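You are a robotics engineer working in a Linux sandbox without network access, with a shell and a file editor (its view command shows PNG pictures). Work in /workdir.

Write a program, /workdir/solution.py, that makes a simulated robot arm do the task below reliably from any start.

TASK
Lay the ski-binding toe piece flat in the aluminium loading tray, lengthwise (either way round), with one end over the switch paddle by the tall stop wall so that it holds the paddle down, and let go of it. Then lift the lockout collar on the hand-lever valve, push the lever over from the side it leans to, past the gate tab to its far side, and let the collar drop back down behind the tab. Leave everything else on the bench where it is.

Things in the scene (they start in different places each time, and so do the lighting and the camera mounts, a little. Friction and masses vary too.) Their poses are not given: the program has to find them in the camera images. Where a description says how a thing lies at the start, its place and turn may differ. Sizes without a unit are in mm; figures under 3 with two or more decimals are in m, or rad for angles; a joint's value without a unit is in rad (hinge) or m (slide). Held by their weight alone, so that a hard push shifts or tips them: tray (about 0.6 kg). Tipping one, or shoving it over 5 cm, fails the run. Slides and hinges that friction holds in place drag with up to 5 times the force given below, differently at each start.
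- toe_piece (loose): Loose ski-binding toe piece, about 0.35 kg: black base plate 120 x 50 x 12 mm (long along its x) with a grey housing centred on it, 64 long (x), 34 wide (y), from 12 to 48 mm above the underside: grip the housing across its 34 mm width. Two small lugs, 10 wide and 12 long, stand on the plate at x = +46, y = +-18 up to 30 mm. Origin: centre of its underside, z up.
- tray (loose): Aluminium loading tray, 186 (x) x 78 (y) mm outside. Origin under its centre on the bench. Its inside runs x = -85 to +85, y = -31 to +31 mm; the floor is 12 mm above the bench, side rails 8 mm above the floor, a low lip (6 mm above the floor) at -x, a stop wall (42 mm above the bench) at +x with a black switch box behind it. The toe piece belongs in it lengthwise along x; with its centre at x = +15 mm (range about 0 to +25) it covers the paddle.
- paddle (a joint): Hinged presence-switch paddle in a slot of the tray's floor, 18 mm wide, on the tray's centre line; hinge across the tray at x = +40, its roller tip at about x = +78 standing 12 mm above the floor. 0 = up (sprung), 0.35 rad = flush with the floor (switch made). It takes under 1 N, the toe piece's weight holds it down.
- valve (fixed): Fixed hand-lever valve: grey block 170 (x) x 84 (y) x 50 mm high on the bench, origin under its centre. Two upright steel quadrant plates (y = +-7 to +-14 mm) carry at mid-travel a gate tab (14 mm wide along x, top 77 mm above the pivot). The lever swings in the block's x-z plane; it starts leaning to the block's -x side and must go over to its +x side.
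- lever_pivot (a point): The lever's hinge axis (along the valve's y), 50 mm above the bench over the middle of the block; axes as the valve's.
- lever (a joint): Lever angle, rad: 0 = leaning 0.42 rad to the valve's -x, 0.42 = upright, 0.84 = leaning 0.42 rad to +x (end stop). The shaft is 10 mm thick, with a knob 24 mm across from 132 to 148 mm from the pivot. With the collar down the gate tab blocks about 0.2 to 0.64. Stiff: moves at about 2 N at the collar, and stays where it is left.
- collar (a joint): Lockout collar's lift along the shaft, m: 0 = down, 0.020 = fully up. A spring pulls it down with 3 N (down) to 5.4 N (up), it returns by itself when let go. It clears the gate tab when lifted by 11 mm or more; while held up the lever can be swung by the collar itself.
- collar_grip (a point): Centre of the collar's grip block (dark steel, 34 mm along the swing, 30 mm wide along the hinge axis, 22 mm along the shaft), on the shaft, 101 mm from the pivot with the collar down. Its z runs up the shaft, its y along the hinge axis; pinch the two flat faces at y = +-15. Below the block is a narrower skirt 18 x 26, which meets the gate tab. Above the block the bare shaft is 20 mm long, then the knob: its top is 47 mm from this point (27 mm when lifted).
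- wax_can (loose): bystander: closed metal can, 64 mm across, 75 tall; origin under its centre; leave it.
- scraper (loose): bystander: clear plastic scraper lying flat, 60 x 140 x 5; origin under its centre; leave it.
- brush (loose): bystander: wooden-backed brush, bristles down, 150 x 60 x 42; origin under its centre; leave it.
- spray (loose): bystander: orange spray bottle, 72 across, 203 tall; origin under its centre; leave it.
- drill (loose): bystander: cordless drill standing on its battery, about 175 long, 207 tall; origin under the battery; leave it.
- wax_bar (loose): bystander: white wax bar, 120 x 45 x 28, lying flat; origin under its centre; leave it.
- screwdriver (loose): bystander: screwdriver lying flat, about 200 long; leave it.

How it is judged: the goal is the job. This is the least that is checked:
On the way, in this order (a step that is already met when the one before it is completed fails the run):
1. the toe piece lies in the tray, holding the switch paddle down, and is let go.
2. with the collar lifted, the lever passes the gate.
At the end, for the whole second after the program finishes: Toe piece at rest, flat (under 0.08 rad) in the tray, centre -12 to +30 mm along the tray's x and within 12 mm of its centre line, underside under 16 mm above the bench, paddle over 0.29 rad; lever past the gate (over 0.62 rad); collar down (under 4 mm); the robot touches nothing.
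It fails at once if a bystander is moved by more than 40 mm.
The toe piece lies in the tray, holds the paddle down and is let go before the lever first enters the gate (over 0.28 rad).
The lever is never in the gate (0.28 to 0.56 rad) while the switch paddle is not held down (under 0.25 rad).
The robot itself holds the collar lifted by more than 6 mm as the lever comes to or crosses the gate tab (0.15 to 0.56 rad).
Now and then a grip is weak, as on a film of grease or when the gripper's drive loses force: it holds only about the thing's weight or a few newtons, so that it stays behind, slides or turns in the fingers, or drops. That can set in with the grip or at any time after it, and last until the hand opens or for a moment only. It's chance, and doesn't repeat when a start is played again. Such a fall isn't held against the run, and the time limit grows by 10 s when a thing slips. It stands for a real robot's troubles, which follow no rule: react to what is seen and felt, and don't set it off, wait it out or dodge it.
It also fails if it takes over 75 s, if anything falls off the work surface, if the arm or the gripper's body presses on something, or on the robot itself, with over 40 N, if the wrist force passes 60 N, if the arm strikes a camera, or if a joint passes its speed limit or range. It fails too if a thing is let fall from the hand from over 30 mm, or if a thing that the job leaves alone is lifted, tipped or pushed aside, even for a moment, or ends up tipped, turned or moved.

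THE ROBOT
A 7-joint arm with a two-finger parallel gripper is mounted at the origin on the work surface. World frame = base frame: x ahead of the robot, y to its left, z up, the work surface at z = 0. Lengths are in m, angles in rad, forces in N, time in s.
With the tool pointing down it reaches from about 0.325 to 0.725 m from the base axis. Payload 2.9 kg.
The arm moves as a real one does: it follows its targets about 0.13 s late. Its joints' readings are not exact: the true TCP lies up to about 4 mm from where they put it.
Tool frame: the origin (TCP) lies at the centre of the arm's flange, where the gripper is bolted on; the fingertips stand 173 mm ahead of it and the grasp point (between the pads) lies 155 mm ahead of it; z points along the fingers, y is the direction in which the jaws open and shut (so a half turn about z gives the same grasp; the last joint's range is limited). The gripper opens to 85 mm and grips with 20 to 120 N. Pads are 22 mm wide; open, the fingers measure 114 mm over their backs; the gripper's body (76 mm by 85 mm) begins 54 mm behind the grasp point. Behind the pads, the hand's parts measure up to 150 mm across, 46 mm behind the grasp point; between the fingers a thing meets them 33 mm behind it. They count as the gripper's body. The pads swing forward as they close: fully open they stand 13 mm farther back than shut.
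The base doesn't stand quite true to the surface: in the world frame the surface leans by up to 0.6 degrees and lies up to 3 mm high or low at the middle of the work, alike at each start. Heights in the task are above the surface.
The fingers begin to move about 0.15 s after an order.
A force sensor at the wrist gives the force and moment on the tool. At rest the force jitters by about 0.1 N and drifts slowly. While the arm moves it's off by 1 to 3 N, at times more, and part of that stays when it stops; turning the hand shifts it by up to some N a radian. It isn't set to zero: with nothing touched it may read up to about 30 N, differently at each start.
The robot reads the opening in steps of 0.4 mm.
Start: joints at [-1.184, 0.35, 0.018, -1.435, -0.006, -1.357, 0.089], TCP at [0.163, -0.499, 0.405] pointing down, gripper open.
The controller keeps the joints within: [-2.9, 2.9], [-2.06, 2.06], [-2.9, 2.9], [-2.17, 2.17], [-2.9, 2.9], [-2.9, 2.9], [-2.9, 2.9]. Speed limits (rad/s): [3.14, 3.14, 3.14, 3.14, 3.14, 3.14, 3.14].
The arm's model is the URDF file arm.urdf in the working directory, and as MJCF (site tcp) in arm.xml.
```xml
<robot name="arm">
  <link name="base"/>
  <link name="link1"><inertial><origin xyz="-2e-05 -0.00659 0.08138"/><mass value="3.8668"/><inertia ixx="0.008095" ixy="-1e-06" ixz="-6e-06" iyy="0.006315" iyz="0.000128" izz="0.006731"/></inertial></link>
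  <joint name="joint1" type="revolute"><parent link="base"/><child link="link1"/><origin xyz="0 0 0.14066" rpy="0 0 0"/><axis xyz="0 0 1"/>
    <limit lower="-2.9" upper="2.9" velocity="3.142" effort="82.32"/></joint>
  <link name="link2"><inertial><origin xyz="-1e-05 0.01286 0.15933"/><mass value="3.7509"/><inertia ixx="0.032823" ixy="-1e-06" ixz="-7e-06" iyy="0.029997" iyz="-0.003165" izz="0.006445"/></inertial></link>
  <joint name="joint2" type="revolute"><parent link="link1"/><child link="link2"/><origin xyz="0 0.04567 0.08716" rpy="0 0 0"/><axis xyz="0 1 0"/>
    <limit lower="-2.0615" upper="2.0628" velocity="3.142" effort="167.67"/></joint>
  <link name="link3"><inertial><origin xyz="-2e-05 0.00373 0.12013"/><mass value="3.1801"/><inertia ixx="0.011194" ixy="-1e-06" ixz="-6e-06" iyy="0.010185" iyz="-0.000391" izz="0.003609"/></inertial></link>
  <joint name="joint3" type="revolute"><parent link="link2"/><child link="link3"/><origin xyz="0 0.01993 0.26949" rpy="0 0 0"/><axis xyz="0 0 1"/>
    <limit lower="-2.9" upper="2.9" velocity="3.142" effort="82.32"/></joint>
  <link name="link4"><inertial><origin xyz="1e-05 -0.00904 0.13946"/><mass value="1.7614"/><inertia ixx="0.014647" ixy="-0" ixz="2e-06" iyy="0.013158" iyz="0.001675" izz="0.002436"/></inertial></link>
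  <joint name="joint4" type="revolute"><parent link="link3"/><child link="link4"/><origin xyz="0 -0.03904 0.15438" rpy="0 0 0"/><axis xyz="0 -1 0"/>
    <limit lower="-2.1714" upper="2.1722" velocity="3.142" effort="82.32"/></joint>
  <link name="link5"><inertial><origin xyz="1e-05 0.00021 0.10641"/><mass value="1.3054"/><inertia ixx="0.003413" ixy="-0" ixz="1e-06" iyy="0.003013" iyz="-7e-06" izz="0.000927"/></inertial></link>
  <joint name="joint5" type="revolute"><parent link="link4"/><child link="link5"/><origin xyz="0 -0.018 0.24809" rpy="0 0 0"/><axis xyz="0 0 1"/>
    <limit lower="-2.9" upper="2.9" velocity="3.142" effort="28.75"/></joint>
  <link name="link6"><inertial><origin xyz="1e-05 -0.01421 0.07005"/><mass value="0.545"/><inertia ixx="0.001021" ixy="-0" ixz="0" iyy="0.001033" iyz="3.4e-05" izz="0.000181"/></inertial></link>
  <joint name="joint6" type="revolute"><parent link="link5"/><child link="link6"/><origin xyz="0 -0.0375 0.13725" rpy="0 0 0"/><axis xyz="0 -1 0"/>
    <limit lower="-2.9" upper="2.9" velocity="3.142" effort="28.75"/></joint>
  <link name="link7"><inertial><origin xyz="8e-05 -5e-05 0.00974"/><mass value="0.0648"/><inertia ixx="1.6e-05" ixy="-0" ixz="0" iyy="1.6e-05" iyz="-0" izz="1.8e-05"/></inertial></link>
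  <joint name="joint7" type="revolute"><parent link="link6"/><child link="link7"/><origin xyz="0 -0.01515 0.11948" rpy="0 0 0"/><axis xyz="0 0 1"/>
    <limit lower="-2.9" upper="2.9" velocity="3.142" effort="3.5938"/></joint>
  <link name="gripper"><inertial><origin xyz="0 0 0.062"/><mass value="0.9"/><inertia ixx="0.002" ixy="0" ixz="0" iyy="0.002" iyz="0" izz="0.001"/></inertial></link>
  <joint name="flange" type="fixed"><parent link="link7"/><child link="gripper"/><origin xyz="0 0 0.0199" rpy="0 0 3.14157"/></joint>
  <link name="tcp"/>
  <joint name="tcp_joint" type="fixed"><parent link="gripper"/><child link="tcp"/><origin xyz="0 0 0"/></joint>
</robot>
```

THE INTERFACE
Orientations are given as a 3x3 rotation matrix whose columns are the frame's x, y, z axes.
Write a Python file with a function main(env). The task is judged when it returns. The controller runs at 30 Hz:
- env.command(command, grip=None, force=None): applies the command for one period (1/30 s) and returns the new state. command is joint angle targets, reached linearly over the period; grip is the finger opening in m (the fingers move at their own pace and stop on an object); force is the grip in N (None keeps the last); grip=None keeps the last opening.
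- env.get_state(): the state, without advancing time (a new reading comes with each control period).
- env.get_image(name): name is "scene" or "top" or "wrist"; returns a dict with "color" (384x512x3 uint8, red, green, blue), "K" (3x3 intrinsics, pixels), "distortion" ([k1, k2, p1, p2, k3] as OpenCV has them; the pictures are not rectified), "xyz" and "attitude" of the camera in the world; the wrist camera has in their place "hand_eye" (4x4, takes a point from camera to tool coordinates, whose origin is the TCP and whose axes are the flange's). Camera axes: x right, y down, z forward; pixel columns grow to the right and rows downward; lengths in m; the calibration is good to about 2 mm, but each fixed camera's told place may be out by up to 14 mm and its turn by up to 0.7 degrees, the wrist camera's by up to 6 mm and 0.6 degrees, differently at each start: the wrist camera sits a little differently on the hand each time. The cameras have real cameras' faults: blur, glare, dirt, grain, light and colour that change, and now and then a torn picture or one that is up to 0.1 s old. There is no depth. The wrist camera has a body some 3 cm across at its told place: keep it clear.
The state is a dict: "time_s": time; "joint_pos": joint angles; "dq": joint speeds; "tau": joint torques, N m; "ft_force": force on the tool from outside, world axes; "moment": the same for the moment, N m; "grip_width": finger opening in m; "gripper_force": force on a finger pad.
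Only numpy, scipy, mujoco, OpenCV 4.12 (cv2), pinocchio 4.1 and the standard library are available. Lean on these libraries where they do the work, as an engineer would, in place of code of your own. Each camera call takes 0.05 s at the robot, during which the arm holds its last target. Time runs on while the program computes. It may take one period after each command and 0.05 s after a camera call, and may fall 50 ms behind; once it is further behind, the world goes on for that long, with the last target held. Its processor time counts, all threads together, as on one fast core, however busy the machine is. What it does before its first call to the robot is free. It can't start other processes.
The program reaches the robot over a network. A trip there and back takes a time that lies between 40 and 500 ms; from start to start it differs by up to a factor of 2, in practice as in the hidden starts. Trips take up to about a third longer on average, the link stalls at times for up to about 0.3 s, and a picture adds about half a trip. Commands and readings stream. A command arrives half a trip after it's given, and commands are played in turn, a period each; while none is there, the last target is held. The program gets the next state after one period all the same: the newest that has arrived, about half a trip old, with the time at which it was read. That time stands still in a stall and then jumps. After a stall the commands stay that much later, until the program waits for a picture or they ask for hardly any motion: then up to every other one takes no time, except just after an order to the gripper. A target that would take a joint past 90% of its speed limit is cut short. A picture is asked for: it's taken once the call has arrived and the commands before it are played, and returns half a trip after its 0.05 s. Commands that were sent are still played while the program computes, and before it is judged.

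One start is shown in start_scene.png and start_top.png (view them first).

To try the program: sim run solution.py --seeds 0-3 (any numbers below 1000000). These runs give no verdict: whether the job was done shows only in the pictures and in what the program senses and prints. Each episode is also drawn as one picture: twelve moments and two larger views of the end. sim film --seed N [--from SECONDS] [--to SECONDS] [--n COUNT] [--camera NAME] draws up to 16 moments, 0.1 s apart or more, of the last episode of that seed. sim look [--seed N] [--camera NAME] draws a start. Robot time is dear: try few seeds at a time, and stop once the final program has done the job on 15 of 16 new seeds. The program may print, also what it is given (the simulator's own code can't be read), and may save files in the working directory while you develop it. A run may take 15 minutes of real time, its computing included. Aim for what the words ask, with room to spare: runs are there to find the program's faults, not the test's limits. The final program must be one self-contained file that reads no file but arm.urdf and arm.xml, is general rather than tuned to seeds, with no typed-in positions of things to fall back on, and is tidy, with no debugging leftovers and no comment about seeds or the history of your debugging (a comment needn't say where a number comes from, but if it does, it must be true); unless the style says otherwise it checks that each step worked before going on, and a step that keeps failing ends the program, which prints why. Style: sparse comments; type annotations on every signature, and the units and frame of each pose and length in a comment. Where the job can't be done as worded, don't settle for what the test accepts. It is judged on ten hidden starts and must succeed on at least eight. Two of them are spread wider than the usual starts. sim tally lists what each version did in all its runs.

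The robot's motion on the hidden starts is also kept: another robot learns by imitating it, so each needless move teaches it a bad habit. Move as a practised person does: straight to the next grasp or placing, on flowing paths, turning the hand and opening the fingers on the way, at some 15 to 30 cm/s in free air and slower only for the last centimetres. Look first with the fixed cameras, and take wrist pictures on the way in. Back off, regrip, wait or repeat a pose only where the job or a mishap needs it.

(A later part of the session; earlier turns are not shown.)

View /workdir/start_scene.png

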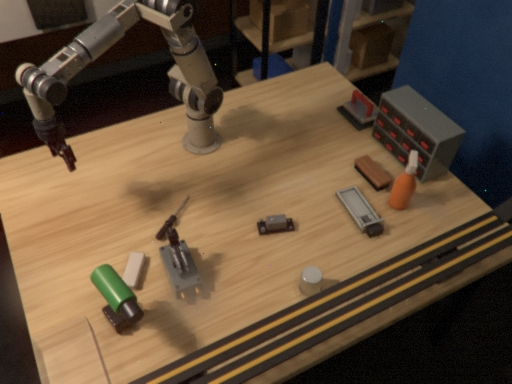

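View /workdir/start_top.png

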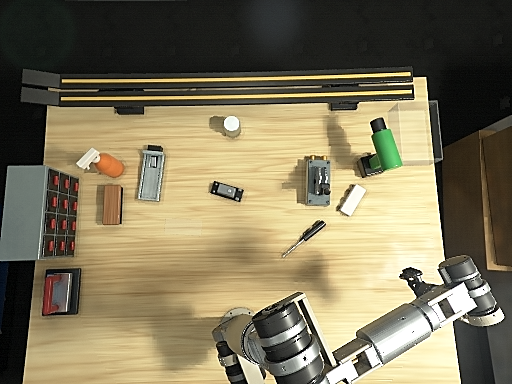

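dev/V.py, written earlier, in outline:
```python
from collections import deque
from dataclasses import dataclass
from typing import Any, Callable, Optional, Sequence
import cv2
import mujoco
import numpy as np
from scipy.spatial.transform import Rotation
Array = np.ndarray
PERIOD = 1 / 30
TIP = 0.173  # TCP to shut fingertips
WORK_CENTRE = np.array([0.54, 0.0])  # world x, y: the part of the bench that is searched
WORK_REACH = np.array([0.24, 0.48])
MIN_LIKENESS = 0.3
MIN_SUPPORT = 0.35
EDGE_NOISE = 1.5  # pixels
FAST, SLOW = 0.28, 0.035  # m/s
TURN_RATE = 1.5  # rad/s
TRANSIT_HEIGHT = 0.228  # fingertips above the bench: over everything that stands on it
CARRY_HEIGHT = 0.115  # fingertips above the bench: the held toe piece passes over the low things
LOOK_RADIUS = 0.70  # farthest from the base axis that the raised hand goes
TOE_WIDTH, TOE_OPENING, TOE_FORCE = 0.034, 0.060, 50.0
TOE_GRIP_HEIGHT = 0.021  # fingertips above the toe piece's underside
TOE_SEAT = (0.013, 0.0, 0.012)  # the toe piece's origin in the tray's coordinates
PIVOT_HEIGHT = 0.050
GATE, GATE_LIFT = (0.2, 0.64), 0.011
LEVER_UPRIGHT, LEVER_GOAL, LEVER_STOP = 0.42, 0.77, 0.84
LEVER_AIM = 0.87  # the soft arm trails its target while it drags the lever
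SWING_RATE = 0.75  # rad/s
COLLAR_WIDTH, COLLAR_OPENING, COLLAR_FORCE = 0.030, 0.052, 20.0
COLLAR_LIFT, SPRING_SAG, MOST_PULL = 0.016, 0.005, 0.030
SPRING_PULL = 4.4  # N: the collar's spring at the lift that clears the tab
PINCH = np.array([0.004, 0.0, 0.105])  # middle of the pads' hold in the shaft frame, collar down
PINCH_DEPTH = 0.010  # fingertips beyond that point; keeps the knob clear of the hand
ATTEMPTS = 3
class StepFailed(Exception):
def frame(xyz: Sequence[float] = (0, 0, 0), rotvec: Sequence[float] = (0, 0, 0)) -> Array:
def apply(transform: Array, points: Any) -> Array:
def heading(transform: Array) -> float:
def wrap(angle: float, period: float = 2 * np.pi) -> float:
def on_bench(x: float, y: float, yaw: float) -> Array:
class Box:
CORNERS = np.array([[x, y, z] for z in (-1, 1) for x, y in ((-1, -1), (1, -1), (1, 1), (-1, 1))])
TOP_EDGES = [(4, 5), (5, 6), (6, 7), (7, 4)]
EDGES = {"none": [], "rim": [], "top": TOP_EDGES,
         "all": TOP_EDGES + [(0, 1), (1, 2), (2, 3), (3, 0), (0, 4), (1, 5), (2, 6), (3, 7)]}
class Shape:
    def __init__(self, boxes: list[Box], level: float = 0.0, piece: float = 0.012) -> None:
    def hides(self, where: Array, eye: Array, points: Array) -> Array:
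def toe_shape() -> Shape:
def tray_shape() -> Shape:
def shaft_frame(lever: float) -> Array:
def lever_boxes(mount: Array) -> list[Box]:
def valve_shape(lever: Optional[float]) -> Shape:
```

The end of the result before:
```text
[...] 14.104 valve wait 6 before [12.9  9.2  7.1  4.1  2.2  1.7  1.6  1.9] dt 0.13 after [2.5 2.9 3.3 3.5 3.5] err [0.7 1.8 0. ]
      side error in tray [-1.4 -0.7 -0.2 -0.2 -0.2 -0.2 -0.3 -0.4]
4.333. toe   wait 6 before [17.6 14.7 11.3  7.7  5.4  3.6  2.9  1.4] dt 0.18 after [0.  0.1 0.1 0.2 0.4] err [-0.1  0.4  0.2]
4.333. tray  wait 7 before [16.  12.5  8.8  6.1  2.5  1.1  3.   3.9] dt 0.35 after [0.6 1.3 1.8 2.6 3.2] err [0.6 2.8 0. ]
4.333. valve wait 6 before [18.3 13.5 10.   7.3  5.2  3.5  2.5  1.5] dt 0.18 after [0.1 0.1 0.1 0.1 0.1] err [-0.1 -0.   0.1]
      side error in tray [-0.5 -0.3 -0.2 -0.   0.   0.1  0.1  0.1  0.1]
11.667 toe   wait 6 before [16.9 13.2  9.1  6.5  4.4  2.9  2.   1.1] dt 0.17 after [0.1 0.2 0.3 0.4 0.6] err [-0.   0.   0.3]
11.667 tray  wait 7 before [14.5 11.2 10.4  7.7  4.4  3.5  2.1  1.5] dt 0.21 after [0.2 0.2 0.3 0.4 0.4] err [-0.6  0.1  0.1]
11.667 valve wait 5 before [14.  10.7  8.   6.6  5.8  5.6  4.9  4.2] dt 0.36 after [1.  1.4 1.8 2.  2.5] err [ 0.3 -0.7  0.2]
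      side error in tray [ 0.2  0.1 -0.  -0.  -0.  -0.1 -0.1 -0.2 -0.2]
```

```bash
cd /workdir; cat > dev/an8.py <<'E'
import pickle,numpy as np,sys,glob,os
sys.path.insert(0,'dev')
import V as S
np.set_printoptions(suppress=True,linewidth=220,precision=1)
class Env:
    def get_state(s): return s.st
for f in sorted(glob.glob('dev/runs/*.pkl'),key=os.path.getmtime)[-int(sys.argv[1]):]:
    steps,shots,logs=pickle.load(open(f,'rb'));e=Env();e.st=shots[0][2];J=S.Job(e);l=[l for l in logs if l[0]=='valve'][-1];J.frames=dict(valve=l[1])
    i0=shots[l[3]][3];ic=next(i for i in range(i0,len(steps)) if steps[i][1]==0);ie=next(i for i in range(ic,len(steps)) if steps[i][1]);F=steps[ic][2]['ft_force'];r=[]
    for i in range(ic,ie): J.arm.state=steps[i][2];d=steps[i][2]['ft_force']-F;r.append((*J.pinch_state(),np.hypot(*d[:2]),d[2]))
    r=np.array(r);g=(r[:,0]>.2)&(r[:,0]<.66)
    print(f,'start %.1f'%(r[8,1]*1e3),'lift in gate',r[g,1][::2]*1e3,'max lift %.1f'%(r[:,1].max()*1e3),'Fxy %.1f Fz %.1f'%(r[:,2].max(),r[:,3].min()))
E
python dev/an8.py 7
cat > dev/fault.py <<'E'

_main2=main
def main(env):
    class F:
        until=0; slack=0; used=set(); job=None; n=0
        def get_state(s): return env.get_state()
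        def get_image(s,n): return env.get_image(n)
        def command(s,q,grip=None,force=None):
            J=s.job; s.n+=1
            if grip is not None: s.grip=grip
            if J.frames and getattr(s,'grip',1)==0:
                tip=J.arm.tip()
                if 'toe' not in s.used and J.arm.holds(.034) and .09<tip[2]<.125 and np.linalg.norm(tip[:2]-J.frames['tray'][:2,3])<DROP_AT:
                    s.used.add('toe'); s.until=s.n+9; s.slack=.040; print('FAULT toe')
                if 'col' not in s.used and tip[2]>.128 and J.arm.opening<.0305 and J.arm.opening>.028 and J.pinch_state()[0]>SLIP_AT:
                    s.used.add('col'); s.until=s.n+SLIP_FOR; s.slack=.0325; print('FAULT collar')
            g=getattr(s,'grip',None)
            if s.n<s.until and g==0: g=s.slack
            return env.command(q,grip=g,force=force)
    f=F(); init=Job.__init__
    def i2(self,e): init(self,e); f.job=self
    Job.__init__=i2
    _main2(f)
E
mk(){ (cat dev/trial.py; echo "DROP_AT,SLIP_AT,SLIP_FOR=$1,$2,$3"; cat dev/fault.py) > dev/faulty.py; }
mk 0.25 0.2 9; sim run dev/faulty.py --seeds 15; mk 0.11 -1 80; sim run dev/faulty.py --seeds 17
```

```text
dev/runs/9.485.pkl start 0.3 lift in gate [19.6 19.3 18.6 18.1 17.5 17.3 17.3 16.  15.7 16.1 16.2] max lift 20.2 Fxy 10.0 Fz -7.8
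dev/runs/4.328.pkl start -0.0 lift in gate [19.8 19.4 18.9 18.1 17.4 16.8 16.1 15.6 15.2 14.8] max lift 20.3 Fxy 9.5 Fz -7.0
dev/runs/5.136.pkl start 0.4 lift in gate [19.3 18.9 18.3 17.7 17.4 16.9 16.4 16.1 15.8 15.6] max lift 19.8 Fxy 8.7 Fz -8.2
dev/runs/7.145.pkl start 0.3 lift in gate [18.2 17.5 16.7 16.1 15.6 15.3 15.  14.8 14.7] max lift 20.6 Fxy 13.4 Fz -12.2
dev/runs/14.104.pkl start 0.2 lift in gate [18.3 17.6 16.9 16.3 15.8 15.4 15.1 14.9 14.9 14.9 14.9] max lift 20.5 Fxy 11.8 Fz -12.8
dev/runs/4.333.pkl start 0.9 lift in gate [18.7 18.  17.2 16.6 16.2 15.5 15.1 14.7 14.5] max lift 19.9 Fxy 11.0 Fz -8.3
dev/runs/11.667.pkl start 1.3 lift in gate [19.9 19.1 18.3 17.5 16.8 16.2 15.7 15.3 15. ] max lift 20.8 Fxy 7.1 Fz -17.9
seed 15: ran (35.98 s, 1.12 s of it while the program computed)
  peaks (forces smoothed over 0.04 s; joint_speed as a share of its limit): {'wrist_N': 9.98, 'joint_speed': 0.28}
  printed:
     0.11 pads [ 1.1 -3.6 -4.1] [ 0.  0. -0.] 0.71
     4.22 pads [ 0.4 -3.6 -3.4] [-0. -0.  0.] 0.55
     4.22 toe [499.5  23.5  -1.7] [ -0.   -0.  159.9] 0.92 moved [-5.4 -4.5 -1.7] 0.6
    The toe piece is not where it should be; looking for it.
     9.78 toe again [498.4  21.2  -3.2] [ -0.6  -0.5 160. ] 0.92
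    FAULT toe
    The toe piece is not where it should be; looking for it.
    15.33 toe again [516.9 139.   -4. ] [ -1.1  -0.7 165.6] 0.87
    18.73 held0 [ 0.5 -0.  -0.7] [ 0. -1. -0.] 0.61
    18.73 held [ 0.4 -0.  -0.4] [ 0. -0.  0.] 0.66
    18.73 tray [549.6 265.1  -1.4] [ -0.   -0.  -21.3] 0.68 moved [ 2.5 -2.4 -1.4] -0.6
    18.73 down [561.7 260.4  10.6] [  0.   -0.  -21.3] 0
    20.49 touch [562.1 259.8   7.2] [ -0.   -0.  -21.3] 0
    20.91 stay [-0.2  0.  -0.3] [ 0.1 -0.1 -0. ] 0.54
    20.91 seat [13.   0.1  7.4] [ 0.1 -0.1  0.3] 0.66
    24.53 pads [ 0.6 -3.7 -3.6] [-0. -0. -0.] 0.61
    24.59 valve [ 511.3 -223.6   -3.1] [ 0.   0.3 -7.4] [ 0.85 36.52  7.13  0.06] moved [ 3.4  2.3 -3.1] 1.9
    spring 4.92 [0.0608 0.0128] 0.021 -0.0
    FAULT collar
    swing trouble [0.6642 0.0191] [-0.53892719 -0.23641657  0.33885633] 0.020592
    final False [11.49  0.76 24.16  0.42]
    The lever stopped at 0.42 rad; gripping the collar again.
    spring 2.57 [0.4166 0.0122] 0.021 -0.0
    lift 0.014 [0.4164 0.0144]
    swing end [0.8189 0.0161] 0 0.0201
    final True [16.84  0.79  8.2   0.54]
    Done: the toe piece is in the tray and the lever is past the gate.
    log 4.323
seed 15 drawn, picture: /workdir/pics/film_16_15.png
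1 run
seed 17: ran (30.6 s, 0.91 s of it while the program computed)
  peaks (forces smoothed over 0.04 s; joint_speed as a share of its limit): {'wrist_N': 11.94, 'joint_speed': 0.58}
  printed:
     0.12 pads [ 3.9  0.6 -4.4] [-0. -0. -0.] 0.59
     4.42 pads [ 3.8  0.7 -5.3] [-0. -0.  0.] 0.72
     4.42 toe [504.4  33.3  -3. ] [-0.   0.  59.2] 0.89 moved [10.  -9.3 -3. ] -0.8
    FAULT toe
    The toe piece is not where it should be; looking for it.
    10.33 toe again [577.5 206.2   1.1] [ -1.8  -2.9 173.5] 0.74
    10.33 seat [-25.4   2.7   4.2] [  -1.8   -2.9 -179.2] 0.77
    13.82 held0 [ 0.3 -0.6  4.7] [ 0.   0.7 -0. ] 0.51
    13.82 held [ 0.3 -0.7  4.6] [ 0. -0. -0.] 0.51
    13.82 tray [ 6.010e+02  2.034e+02 -4.000e-01] [ 0.  -0.1 -7.3] 0.71 moved [ 1.   1.4 -0.4] -1.5
    13.82 down [613.9 201.8  11.6] [ 0.   0.  -7.3] 0
    15.72 touch [614.3 201.7   7. ] [ 0.  -0.1 -7.3] 0
    16.23 stay [ 0.2  0.4 -0.1] [ 0.1  0.1 -0.5] 0.6
    16.23 seat [13.4  0.2 10. ] [ 0.1 -0.  -0.6] 0.68
    19.94 pads [ 4.   0.8 -6. ] [-0. -0.  0.] 0.63
    19.98 valve [ 539.2 -237.2   -4. ] [-0.3  0.  -2.6] [ 0.78 37.89  4.98  0.08] moved [-0.1  2.8 -4. ] -1.4
    FAULT collar
    spring -0.34 [0.0605 0.0132] 0.021 -0.0
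    lift -0.001 [0.0698 0.0205]
    final False [ 5.07  0.67 35.61  0.07]
    The lever stopped at 0.07 rad; gripping the collar again.
    spring 5.64 [0.0767 0.0123] 0.021 -0.0
    swing end [0.7863 0.0149] 0 0.019
    final True [19.19  0.81  7.89  0.55]
    Done: the toe piece is in the tray and the lever is past the gate.
    log 23.650
seed 17 drawn, picture: /workdir/pics/film_17_17.png
1 run
```

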